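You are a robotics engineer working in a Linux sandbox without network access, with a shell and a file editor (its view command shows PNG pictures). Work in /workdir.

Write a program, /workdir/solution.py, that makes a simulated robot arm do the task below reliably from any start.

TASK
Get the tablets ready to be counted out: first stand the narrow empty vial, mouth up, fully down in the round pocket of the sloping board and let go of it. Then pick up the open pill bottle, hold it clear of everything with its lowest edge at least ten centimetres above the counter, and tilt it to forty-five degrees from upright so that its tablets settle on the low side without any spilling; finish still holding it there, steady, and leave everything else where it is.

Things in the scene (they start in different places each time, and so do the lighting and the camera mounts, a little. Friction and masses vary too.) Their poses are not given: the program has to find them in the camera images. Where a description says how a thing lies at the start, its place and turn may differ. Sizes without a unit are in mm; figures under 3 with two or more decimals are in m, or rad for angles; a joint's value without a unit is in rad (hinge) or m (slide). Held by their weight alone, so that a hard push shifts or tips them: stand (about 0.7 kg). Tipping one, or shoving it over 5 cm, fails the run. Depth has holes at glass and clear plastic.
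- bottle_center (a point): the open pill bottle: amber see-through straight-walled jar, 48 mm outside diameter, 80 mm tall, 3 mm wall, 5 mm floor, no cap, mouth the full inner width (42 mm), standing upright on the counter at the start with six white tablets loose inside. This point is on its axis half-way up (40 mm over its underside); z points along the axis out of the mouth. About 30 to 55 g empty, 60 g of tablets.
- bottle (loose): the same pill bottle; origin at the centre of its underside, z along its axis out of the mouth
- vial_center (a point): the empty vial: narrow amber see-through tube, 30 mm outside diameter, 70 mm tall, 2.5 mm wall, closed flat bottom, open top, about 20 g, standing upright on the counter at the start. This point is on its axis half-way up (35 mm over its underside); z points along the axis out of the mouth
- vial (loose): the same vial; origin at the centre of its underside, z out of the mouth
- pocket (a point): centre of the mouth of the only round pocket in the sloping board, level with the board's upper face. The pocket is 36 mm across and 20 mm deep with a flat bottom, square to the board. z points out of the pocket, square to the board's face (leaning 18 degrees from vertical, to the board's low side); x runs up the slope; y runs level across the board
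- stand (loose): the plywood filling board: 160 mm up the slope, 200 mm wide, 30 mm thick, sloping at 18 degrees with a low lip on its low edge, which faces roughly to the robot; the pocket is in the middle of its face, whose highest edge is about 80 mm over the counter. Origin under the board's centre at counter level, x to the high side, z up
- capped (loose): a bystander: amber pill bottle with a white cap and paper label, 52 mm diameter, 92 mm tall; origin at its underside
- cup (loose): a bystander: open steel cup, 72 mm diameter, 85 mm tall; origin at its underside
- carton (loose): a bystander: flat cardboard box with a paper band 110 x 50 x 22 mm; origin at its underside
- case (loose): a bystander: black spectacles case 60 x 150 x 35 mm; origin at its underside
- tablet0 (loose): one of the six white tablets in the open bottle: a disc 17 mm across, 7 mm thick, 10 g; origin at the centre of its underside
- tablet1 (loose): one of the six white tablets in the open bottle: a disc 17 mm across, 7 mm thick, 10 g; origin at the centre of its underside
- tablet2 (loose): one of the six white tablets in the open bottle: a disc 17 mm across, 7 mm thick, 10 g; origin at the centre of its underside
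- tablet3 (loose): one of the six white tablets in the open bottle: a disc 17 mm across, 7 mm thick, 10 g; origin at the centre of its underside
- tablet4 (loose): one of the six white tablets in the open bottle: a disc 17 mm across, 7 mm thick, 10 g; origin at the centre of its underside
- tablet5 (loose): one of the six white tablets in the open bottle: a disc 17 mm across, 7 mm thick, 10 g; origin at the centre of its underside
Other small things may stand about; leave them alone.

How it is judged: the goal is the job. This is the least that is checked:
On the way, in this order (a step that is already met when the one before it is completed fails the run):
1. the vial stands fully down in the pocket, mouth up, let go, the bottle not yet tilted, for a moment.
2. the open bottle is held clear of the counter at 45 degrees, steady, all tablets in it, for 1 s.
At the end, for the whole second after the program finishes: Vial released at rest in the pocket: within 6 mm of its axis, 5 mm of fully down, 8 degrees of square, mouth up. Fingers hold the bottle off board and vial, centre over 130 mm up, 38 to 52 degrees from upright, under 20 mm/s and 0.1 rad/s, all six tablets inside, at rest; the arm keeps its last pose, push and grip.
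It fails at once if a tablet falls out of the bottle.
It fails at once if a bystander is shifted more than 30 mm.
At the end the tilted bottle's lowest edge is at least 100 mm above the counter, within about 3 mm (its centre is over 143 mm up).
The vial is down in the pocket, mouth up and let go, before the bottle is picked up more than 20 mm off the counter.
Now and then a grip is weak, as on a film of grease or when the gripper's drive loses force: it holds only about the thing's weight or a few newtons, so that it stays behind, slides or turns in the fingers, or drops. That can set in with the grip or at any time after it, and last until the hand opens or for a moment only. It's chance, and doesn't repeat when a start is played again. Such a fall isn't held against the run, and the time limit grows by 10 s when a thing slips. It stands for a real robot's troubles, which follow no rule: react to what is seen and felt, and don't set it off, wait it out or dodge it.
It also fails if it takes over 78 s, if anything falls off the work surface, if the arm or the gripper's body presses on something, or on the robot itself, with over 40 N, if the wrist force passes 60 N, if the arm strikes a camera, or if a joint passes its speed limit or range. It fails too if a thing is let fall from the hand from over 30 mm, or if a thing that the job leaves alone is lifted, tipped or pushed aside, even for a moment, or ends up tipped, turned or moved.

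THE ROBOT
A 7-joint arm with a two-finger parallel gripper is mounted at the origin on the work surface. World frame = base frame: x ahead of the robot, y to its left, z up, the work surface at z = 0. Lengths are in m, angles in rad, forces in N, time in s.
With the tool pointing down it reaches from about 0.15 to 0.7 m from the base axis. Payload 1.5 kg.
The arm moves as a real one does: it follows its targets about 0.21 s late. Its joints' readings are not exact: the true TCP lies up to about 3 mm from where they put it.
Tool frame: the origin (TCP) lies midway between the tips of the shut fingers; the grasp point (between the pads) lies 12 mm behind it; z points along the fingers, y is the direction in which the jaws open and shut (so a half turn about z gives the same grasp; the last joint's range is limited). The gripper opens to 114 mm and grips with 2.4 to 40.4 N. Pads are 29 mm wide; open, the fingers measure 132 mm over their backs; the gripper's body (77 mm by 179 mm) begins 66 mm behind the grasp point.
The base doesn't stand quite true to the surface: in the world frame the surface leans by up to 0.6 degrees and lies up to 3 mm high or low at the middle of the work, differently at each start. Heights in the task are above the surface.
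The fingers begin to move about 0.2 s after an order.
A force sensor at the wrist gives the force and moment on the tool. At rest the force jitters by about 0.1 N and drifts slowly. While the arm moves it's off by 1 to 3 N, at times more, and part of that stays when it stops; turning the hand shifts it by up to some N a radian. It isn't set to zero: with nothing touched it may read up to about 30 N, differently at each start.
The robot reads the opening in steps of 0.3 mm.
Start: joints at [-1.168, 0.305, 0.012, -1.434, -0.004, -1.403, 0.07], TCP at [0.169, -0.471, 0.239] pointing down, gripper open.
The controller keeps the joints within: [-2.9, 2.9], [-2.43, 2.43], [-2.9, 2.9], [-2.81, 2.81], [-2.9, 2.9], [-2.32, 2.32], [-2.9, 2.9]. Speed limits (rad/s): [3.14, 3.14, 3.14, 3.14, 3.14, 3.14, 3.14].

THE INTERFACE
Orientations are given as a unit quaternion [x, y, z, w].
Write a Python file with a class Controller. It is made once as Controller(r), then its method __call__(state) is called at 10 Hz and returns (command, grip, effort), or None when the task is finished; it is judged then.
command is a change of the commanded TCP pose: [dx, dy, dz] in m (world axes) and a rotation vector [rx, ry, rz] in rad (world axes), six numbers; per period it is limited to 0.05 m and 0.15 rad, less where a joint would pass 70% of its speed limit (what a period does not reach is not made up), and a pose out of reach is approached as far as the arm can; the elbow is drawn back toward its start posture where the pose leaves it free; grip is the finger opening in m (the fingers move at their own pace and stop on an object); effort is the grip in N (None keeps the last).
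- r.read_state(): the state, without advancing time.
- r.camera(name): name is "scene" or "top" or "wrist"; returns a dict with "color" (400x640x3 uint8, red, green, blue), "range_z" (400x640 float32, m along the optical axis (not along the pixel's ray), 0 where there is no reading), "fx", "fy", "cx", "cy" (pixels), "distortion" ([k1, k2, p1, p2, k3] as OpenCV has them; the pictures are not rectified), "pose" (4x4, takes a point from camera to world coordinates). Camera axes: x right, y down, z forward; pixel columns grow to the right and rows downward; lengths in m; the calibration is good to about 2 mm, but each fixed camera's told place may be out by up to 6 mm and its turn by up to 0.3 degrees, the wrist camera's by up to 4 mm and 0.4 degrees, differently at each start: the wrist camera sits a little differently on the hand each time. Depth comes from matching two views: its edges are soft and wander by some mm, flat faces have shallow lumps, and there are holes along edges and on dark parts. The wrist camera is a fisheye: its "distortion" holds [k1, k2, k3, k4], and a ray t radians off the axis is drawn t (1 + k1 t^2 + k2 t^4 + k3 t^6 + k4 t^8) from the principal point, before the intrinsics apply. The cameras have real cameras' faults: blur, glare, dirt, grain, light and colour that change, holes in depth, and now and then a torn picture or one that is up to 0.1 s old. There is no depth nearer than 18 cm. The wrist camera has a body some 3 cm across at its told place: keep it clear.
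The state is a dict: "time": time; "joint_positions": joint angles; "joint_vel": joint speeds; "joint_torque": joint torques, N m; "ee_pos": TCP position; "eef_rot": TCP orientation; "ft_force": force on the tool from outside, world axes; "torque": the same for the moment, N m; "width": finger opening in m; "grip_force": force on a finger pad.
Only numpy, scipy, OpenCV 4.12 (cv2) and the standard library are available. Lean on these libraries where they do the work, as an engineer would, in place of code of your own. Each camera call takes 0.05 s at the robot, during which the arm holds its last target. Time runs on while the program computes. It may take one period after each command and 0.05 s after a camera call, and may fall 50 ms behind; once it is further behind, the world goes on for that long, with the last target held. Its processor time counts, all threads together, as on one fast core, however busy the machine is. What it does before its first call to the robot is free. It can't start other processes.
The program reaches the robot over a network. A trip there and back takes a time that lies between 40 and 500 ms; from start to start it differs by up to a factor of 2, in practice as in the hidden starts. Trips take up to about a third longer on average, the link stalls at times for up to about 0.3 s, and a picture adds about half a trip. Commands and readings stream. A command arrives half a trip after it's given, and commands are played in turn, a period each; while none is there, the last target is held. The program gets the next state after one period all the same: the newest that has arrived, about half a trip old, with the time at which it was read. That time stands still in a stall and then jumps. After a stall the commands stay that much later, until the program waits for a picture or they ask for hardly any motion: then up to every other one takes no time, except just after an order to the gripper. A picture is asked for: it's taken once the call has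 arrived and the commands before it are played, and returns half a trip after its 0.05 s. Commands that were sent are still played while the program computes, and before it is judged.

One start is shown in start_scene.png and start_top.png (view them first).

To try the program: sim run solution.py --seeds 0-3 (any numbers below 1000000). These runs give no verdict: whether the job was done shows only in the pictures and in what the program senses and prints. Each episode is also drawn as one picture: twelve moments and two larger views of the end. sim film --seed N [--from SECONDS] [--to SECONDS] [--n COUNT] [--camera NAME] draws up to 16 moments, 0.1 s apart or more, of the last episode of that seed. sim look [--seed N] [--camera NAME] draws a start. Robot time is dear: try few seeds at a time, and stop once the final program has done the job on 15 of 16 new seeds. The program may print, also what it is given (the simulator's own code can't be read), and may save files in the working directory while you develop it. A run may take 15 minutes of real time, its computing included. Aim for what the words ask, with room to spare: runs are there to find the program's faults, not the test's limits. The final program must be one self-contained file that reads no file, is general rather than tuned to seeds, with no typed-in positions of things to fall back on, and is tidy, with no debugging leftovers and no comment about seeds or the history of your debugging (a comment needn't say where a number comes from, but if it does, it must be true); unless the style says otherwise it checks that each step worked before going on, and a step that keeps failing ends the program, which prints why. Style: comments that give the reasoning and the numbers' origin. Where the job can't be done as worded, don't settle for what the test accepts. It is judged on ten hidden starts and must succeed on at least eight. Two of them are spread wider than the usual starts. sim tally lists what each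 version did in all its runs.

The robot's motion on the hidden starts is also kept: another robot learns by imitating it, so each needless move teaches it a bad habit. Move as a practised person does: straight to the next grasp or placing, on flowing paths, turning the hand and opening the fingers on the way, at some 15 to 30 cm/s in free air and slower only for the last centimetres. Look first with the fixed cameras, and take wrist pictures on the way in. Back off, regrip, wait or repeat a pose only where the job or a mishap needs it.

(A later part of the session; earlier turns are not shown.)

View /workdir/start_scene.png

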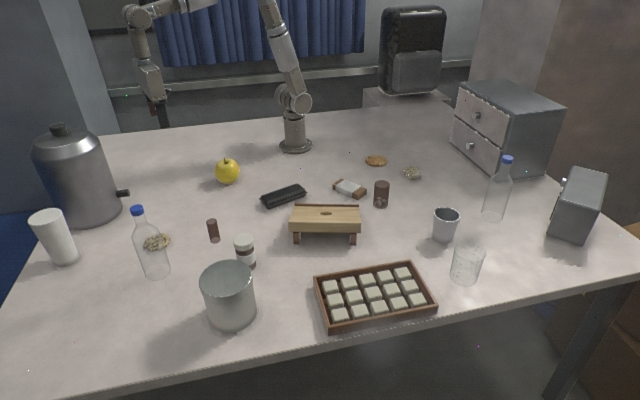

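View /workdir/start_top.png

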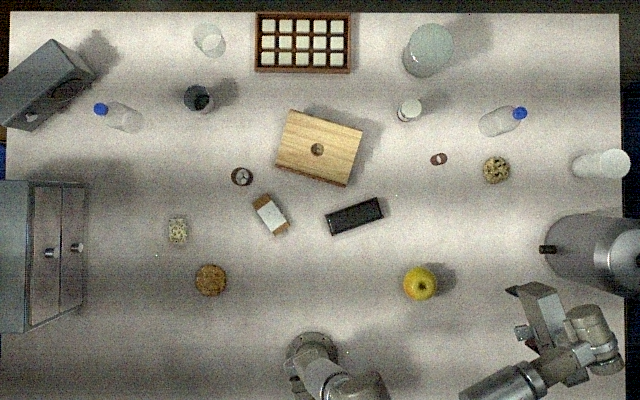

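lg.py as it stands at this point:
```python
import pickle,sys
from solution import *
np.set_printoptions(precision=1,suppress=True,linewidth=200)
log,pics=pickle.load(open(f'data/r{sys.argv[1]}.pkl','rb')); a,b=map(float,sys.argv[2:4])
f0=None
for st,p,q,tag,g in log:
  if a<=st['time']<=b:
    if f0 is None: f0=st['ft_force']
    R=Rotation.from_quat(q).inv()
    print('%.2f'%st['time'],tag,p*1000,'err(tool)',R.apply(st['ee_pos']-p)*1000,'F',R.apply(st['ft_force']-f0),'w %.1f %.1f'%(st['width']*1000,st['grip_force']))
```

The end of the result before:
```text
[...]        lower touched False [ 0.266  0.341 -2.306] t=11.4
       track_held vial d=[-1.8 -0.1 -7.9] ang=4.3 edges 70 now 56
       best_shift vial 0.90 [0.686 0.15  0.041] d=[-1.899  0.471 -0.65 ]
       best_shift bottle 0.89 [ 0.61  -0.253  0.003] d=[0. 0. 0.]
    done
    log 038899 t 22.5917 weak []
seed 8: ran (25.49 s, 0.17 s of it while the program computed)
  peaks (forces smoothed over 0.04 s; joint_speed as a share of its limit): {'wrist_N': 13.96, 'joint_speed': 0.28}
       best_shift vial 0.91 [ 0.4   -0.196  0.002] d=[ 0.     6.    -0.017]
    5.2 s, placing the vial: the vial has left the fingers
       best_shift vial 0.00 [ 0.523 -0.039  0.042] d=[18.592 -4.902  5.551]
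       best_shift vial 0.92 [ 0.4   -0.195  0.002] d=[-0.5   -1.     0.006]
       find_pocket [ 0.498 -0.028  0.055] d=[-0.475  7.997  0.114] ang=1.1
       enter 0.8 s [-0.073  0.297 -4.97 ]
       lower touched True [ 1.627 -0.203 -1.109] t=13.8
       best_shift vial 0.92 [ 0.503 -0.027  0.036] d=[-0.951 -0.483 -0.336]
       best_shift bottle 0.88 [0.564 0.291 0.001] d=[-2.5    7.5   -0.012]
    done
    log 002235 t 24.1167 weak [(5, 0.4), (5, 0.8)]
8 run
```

```bash
cd /workdir; ls pics | tail -9; python3 lg.py 002235 3.6 8; python3 lg.py 038899 15.5 23 | cut -c1-150
```

```bash
cd /workdir; cp $(ls -t pics/film_*_8.png | head -1) pics/a.png; python3 -c "
import cv2,glob,os
f=sorted(glob.glob('pics/film_*'),key=os.path.getmtime)[-8:]
im=[cv2.imread(x)[675:] for x in sorted(f)]
import numpy as np
cv2.imwrite('pics/b.png',cv2.resize(np.vstack([np.hstack(im[i:i+2]) for i in range(0,8,2)]),None,fx=.7,fy=.7,interpolation=cv2.INTER_AREA))"
```

View /workdir/pics/b.png

```text
film_32_4.png
film_32_5.png
film_32_6.png
film_32_7.png
film_32_8.png
scene0.png
scene1.png
top0.png
top1.png
3.67 place_vial/pick/move [ 399.6 -196.5   42. ] err(tool) [ -0.1  -0.6 -27.5] F [0. 0. 0.] w 61.9 0.0
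3.77 place_vial/pick/close/wait [ 399.6 -196.5   42. ] err(tool) [ -0.3  -0.6 -16.8] F [0.  0.9 0. ] w 61.9 0.0
3.88 place_vial/pick/close/wait [ 399.6 -196.5   42. ] err(tool) [-0.4 -0.6 -8.5] F [0.6 0.9 0.9] w 61.9 0.0
3.98 place_vial/pick/close/wait [ 399.6 -196.5   42. ] err(tool) [-0.3 -0.3 -3.5] F [-0.6  0.1  0.7] w 61.9 0.0
4.08 place_vial/pick/close/wait [ 399.6 -196.5   42. ] err(tool) [-0.2 -0.1 -1.2] F [-0.7  0.7  0.2] w 61.2 0.0
4.17 place_vial/pick/close/wait [ 399.6 -196.5   42. ] err(tool) [-0.1 -0.2 -0.3] F [-0.4  0.7  0.3] w 52.3 0.0
4.28 place_vial/pick/close/wait [ 399.6 -196.5   42. ] err(tool) [-0.4 -0.2  0.3] F [-0.4  0.4  0.5] w 41.5 0.0
4.38 place_vial/insert/move [ 399.6 -196.5   44.4] err(tool) [-0.9 -0.2  3.1] F [-0.5  0.4 -0.5] w 30.3 9.4
4.63 place_vial/insert/move [ 399.6 -196.5   50.8] err(tool) [-2.  -0.3 10. ] F [-0.4  0.5  0. ] w 28.6 0.8
4.73 place_vial/insert/move [ 399.6 -196.5   61.6] err(tool) [-1.7 -0.3 20.7] F [-0.3  0.5  0.6] w 28.6 0.4
4.83 place_vial/insert/move [ 399.6 -196.5   76.9] err(tool) [-1.1 -0.3 35.1] F [-0.2  0.2  0.2] w 28.6 0.4
4.93 place_vial/insert/move [ 399.6 -196.5   96.7] err(tool) [-1.7 -0.2 52.1] F [-0.9  0.3  0.5] w 28.6 0.4
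5.03 place_vial/insert/move [ 400.  -195.   117.2] err(tool) [-1.2  1.6 64.4] F [-0.5  0.9  0.7] w 28.6 0.4
5.13 place_vial/insert/move [ 401.7 -189.6  134.7] err(tool) [-0.7  7.3 69.1] F [-0.9  0.8  1. ] w 28.6 0.4
5.23 place_vial/find_again/let_go/wait [ 401.7 -189.6  134.7] err(tool) [-0.   7.1 53. ] F [-0.4  0.5  0.8] w 15.1 0.0
5.33 place_vial/find_again/let_go/wait [ 401.7 -189.6  134.7] err(tool) [ 0.5  6.1 34.6] F [-1.3  1.   0.8] w 2.0 0.0
5.43 place_vial/find_again/let_go/wait [ 401.7 -189.6  134.7] err(tool) [ 0.8  3.2 17.5] F [-0.   1.4 -0.2] w 0.3 0.0
5.53 place_vial/find_again/let_go/wait [ 401.7 -189.6  134.7] err(tool) [0.4 0.2 7.8] F [-0.4  1.   0.5] w 1.3 0.0
5.63 place_vial/find_again/let_go/wait [ 401.7 -189.6  134.7] err(tool) [-0.6 -1.8  3.8] F [-0.3  0.4 -0.1] w 10.2 0.0
5.73 place_vial/find_again/let_go/wait [ 401.7 -189.6  134.7] err(tool) [-1.3 -0.9  2.1] F [-0.5  0.5  0.5] w 21.1 0.0
5.83 place_vial/find_again/let_go/wait [ 401.7 -189.6  134.7] err(tool) [-1.6 -0.5  1.4] F [-0.1  0.2  0.5] w 32.2 0.0
5.93 place_vial/find_again/move [ 401.7 -189.6  134.7] err(tool) [-1.3 -0.3  1. ] F [-0.2  0.6  0.3] w 43.4 0.0
6.03 place_vial/find_again/move [ 401.7 -189.6  134.7] err(tool) [-1.  -0.2  0.7] F [-0.2  0.6  0.5] w 54.9 0.0
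6.13 place_vial/find_again/move [ 401.7 -189.6  134.7] err(tool) [-0.7 -0.2  0.4] F [-0.1  0.6  0.3] w 61.2 0.0
6.23 place_vial/find_again/move [ 401.7 -189.6  134.7] err(tool) [-0.5 -0.3  0.2] F [-0.3  0.4  0.4] w 61.9 0.0
6.33 place_vial/pick/move [ 401.4 -190.5  131.8] err(tool) [-0.4 -1.3 -2.8] F [-0.1  0.2  0.3] w 61.9 0.0
6.60 place_vial/pick/move [ 401.  -191.7  128.2] err(tool) [-0.3 -2.6 -7. ] F [-0.3  0.6  0.3] w 61.9 0.0
6.70 place_vial/pick/move [ 400.6 -192.9  124.5] err(tool) [ -0.4  -3.8 -10.7] F [-0.3  0.4  0.5] w 61.9 0.0
6.80 place_vial/pick/move [ 400.2 -194.1  120.8] err(tool) [ -0.3  -4.6 -13.1] F [-0.5  0.4  0.1] w 61.9 0.0
6.90 place_vial/pick/move [ 400.1 -194.4  120. ] err(tool) [  0.2  -4.  -11.2] F [-0.4  0.5 -0. ] w 61.9 0.0
7.00 place_vial/pick/move [ 400.  -194.5  116. ] err(tool) [  1.   -3.2 -12. ] F [-0.3  0.1  0. ] w 61.9 0.0
7.27 place_vial/pick/move [ 399.9 -194.9  108. ] err(tool) [  1.2  -1.  -13.1] F [-0.1  0.6  0.8] w 61.9 0.0
7.37 place_vial/pick/move [ 399.7 -195.2   96. ] err(tool) [  0.8  -0.7 -23.9] F [-0.3  0.7  0.3] w 61.9 0.0
7.47 place_vial/pick/move [ 399.6 -195.4   84. ] err(tool) [  0.6  -0.5 -33.2] F [-0.5  0.2 -0.4] w 61.9 0.0
7.57 place_vial/pick/move [ 399.6 -195.4   72. ] err(tool) [  0.5  -0.5 -39.7] F [-0.4  0.3 -0.4] w 61.9 0.0
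7.67 place_vial/pick/move [ 399.6 -195.4   60. ] err(tool) [  0.3  -0.5 -42.8] F [-0.7  0.5 -0. ] w 61.9 0.0
7.77 place_vial/pick/move [ 399.6 -195.4   50. ] err(tool) [  0.1  -0.5 -42.1] F [-0.4 -0.4 -0.2] w 61.9 0.0
7.87 place_vial/pick/move [ 399.6 -195.4   44.1] err(tool) [  0.1  -0.5 -36.5] F [-0.5 -0.1 -0.1] w 61.9 0.0
7.97 place_vial/pick/move [ 399.6 -195.4   42.1] err(tool) [  0.1  -0.5 -26.8] F [-0.5  0.5 -0.1] w 61.9 0.0
15.52 hold_bottle/pick/move [ 610.4 -252.7  133. ] err(tool) [ -3.6 -13.5 -36.3] F [0. 0. 0.] w 79.9 0.0
15.62 hold_bottle/pick/move [ 610.4 -252.7  130. ] err(tool) [ -1.8  -6.5 -30.2] F [-0.1  1.2  1. ] w 79.9 0.0
15.72 hold_bottle/pick/move [ 610.4 -252.7  126. ] err(tool) [  0.7  -3.1 -25.9] F [1.1 0.4 0.6] w 79.9 0.0
16.02 hold_bottle/pick/move [ 610.4 -252.7  118. ] err(tool) [  0.2  -2.9 -14.4] F [-0.1  0.6  0.1] w 79.9 0.0
16.12 hold_bottle/pick/move [ 610.4 -252.7  106. ] err(tool) [  0.9  -4.3 -24.6] F [ 0.2 -0.5  0.1] w 79.9 0.0
16.23 hold_bottle/pick/move [ 610.4 -252.7   94. ] err(tool) [  1.2  -2.4 -33.9] F [0.1 0.7 0.4] w 79.9 0.0
16.32 hold_bottle/pick/move [ 610.4 -252.7   82. ] err(tool) [  0.8  -1.4 -40.1] F [0.3 0.7 0.2] w 79.9 0.0
16.43 hold_bottle/pick/move [ 610.4 -252.7   70. ] err(tool) [  0.5  -0.8 -43.1] F [ 0.9  0.6 -0.1] w 79.9 0.0
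16.52 hold_bottle/pick/move [ 610.4 -252.7   58. ] err(tool) [  0.3  -0.5 -44.1] F [ 1.1  0.  -0.1] w 79.9 0.0
16.62 hold_bottle/pick/move [ 610.4 -252.7   47.3] err(tool) [  0.1  -0.3 -43.2] F [ 0.5 -0.1  0.4] w 79.9 0.0
16.72 hold_bottle/pick/move [ 610.4 -252.7   40.7] err(tool) [  0.1  -0.3 -39. ] F [ 0.6 -0.   0. ] w 79.9 0.0
16.82 hold_bottle/pick/move [ 610.4 -252.7   38. ] err(tool) [  0.   -0.3 -28.9] F [ 0.5 -0.1  0.1] w 79.9 0.0
16.93 hold_bottle/pick/close/wait [ 610.4 -252.7   38. ] err(tool) [ -0.1  -0.3 -17.9] F [-0.   0.3  0.5] w 79.9 0.0
17.02 hold_bottle/pick/close/wait [ 610.4 -252.7   38. ] err(tool) [-0.3 -0.4 -9.2] F [0.6 0.3 0.6] w 79.9 0.0
17.12 hold_bottle/pick/close/wait [ 610.4 -252.7   38. ] err(tool) [-0.3 -0.4 -3.8] F [0.3 0.1 0.4] w 79.9 0.0
17.23 hold_bottle/pick/close/wait [ 610.4 -252.7   38. ] err(tool) [-0.2 -0.4 -1.3] F [0.3 0.2 0.1] w 79.3 0.0
17.32 hold_bottle/pick/close/wait [ 610.4 -252.7   38. ] err(tool) [-0.  -0.4 -0.4] F [0.6 0.2 0.2] w 70.4 0.0
17.43 hold_bottle/pick/close/wait [ 610.4 -252.7   38. ] err(tool) [-0.  -0.4 -0.1] F [0.4 0.4 0.2] w 59.5 0.0
17.52 hold_bottle/pick/close/wait [ 610.4 -252.7   38. ] err(tool) [ 0.  -0.1  0.2] F [0.4 0.9 0.4] w 48.0 0.1
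17.62 hold_bottle/tilt/move [ 610.4 -252.7   41.3] err(tool) [ 0.  -0.2  3.5] F [ 0.3  0.4 -1.1] w 47.4 25.0
17.89 hold_bottle/tilt/move [ 610.4 -252.7   48. ] err(tool) [ 0.  -0.2 10.2] F [ 0.3  0.3 -3.2] w 47.4 25.0
17.99 hold_bottle/tilt/move [ 610.4 -252.7   56.3] err(tool) [ 0.  -0.2 18.5] F [ 0.2  0.5 -3.5] w 47.4 25.0
18.09 hold_bottle/tilt/move [ 610.4 -252.7   61.3] err(tool) [-0.  -0.2 23.5] F [ 0.9  0.4 -3.2] w 47.4 25.0
18.19 hold_bottle/tilt/move [ 610.4 -252.7   63. ] err(tool) [-3.6 -0.7 24.8] F [0.5 0.1 2.1] w 47.4 25.0
18.29 hold_bottle/tilt/move [ 610.4 -252.7   66.2] err(tool) [-6.1 -0.8 22.8] F [-0.9  0.9  2. ] w 47.4 25.0
18.56 hold_bottle/tilt/move [ 610.4 -252.7   72.6] err(tool) [-0.6 -0.5 13. ] F [0.  0.5 1.1] w 47.4 25.0
18.66 hold_bottle/tilt/move [ 610.4 -252.7   82.2] err(tool) [-0.3 -0.5 20.9] F [0.5 0.2 1.7] w 47.4 25.0
18.76 hold_bottle/tilt/move [ 610.4 -252.7   95. ] err(tool) [-0.5 -0.5 31.4] F [0.5 0.4 1.8] w 47.4 25.0
18.86 hold_bottle/tilt/move [ 610.4 -252.7  111. ] err(tool) [-0.4 -0.5 42.8] F [0.7 0.2 0.9] w 47.4 25.0
18.96 hold_bottle/tilt/move [ 610.4 -252.7  127. ] err(tool) [-0.3 -0.4 51.3] F [0.4 0.4 1.7] w 47.4 25.0
19.06 hold_bottle/tilt/move [ 610.4 -252.7  141.4] err(tool) [-0.2 -0.8 55.1] F [0.8 0.3 1.7] w 47.4 25.0
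19.16 hold_bottle/tilt/move [ 610.4 -252.7  153. ] err(tool) [-0.  -1.9 53.3] F [1.6 0.5 1.5] w 47.4 25.0
19.26 hold_bottle/tilt/move [ 610.4 -252.7  161.7] err(tool) [ 0.2 -3.2 46.9] F [0.7 0.7 1.2] w 47.4 25.0
19.36 hold_bottle/tilt/move [ 610.4 -252.7  167.5] err(tool) [ 0.3 -3.7 37.9] F [ 0.4 -0.2  1.6] w 47.4 25.0
19.46 hold_bottle/tilt/move [ 610.4 -252.7  170.5] err(tool) [ 0.4 -2.2 28. ] F [0.  0.6 1.4] w 47.4 25.0
19.56 hold_bottle/tilt/move [ 610.4 -252.7  172.2] err(tool) [ 0.1 -0.5 19.6] F [0.1 0.3 1. ] w 47.4 25.0
19.66 hold_bottle/tilt/move [ 610.4 -252.7  173.9] err(tool) [-0.  -2.4 13.3] F [0.4 0.1 1.7] w 47.4 25.0
19.76 hold_bottle/tilt/move [ 610.4 -252.7  175.5] err(tool) [-0.3 -2.8  8.6] F [0.6 0.2 1.6] w 47.4 25.0
19.86 hold_bottle/tilt/move [ 610.4 -252.7  177.2] err(tool) [-0.2 -2.1  4.1] F [ 0.2 -1.2  1.2] w 47.4 25.0
19.96 hold_bottle/tilt/move [ 610.4 -252.7  178.9] err(tool) [-0.1 -2.4  2. ] F [-0.2 -0.6  1.6] w 47.4 25.0
20.06 hold_bottle/tilt/move [ 610.4 -252.7  180.5] err(tool) [-0.1 -3.8  0.9] F [ 0.2 -1.2  1.7] w 47.4 25.0
20.16 hold_bottle/tilt/move [ 610.4 -252.7  182.2] err(tool) [-0.  -6.  -0.6] F [ 0.6 -2.   0.4] w 47.4 25.0
20.26 hold_bottle/tilt/move [ 610.4 -252.7  183.7] err(tool) [-0.  -5.5 -0.8] F [ 0.3 -1.9  1.4] w 47.4 25.0
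20.35 hold_bottle/tilt/move [ 610.4 -252.7  184.8] err(tool) [-0.  -5.5 -1.1] F [-0.2 -1.9  1.5] w 47.4 25.0
20.46 hold_bottle/tilt/move [ 610.4 -252.7  185.6] err(tool) [-0.  -5.3 -1.9] F [-0.  -2.   2.2] w 47.4 25.0
20.56 hold_bottle/tilt/move [ 610.4 -252.7  186.1] err(tool) [-0.  -5.1 -2.6] F [-0.1 -2.   2. ] w 47.4 25.0
20.65 hold_bottle/tilt/move [ 610.4 -252.7  186.3] err(tool) [-0.  -4.8 -3.4] F [ 0.3 -2.2  2. ] w 47.4 25.0
20.76 hold_bottle/tilt/wait [ 610.4 -252.7  186.3] err(tool) [ 0.1 -3.6 -3.5] F [ 0.4 -2.2  2. ] w 47.4 25.0
21.02 hold_bottle/tilt/wait [ 610.4 -252.7  186.3] err(tool) [-0.1 -1.4 -0.7] F [ 0.2 -2.5  2. ] w 47.4 25.0
21.12 hold_bottle/tilt/wait [ 610.4 -252.7  186.3] err(tool) [-0.1 -0.7 -0.2] F [ 0.3 -2.5  2.1] w 47.4 25.0
21.39 hold_bottle/tilt/wait [ 610.4 -252.7  186.3] err(tool) [-0.1 -0.4  0.2] F [ 0.2 -2.3  2.1] w 47.4 25.0
21.48 hold_bottle/tilt/wait [ 610.4 -252.7  186.3] err(tool) [-0.1 -0.4  0.2] F [ 0.1 -2.4  2. ] w 47.4 25.0
21.76 hold_bottle/tilt/wait [ 610.4 -252.7  186.3] err(tool) [-0.1 -0.2  0. ] F [ 0.2 -2.4  2.2] w 47.4 25.0
21.86 hold_bottle/tilt/wait [ 610.4 -252.7  186.3] err(tool) [-0.2 -0.3  0. ] F [ 0.4 -2.3  2.1] w 47.4 25.0
22.12 hold_bottle/tilt/wait [ 610.4 -252.7  186.3] err(tool) [-0.4 -0.5  0. ] F [ 0.3 -2.5  2.2] w 47.4 25.0
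22.23 hold_bottle/tilt/wait [ 610.4 -252.7  186.3] err(tool) [-0.3 -0.5  0. ] F [ 0.2 -2.5  2. ] w 47.4 25.0
22.48 hold_bottle/tilt/wait [ 610.4 -252.7  186.3] err(tool) [-0.2 -0.6  0.1] F [ 0.3 -2.4  2.2] w 47.4 25.0
22.59  [ 610.4 -252.7  186.3] err(tool) [-0.2 -0.6  0. ] F [ 0.3 -2.4  2.1] w 47.4 25.0
```

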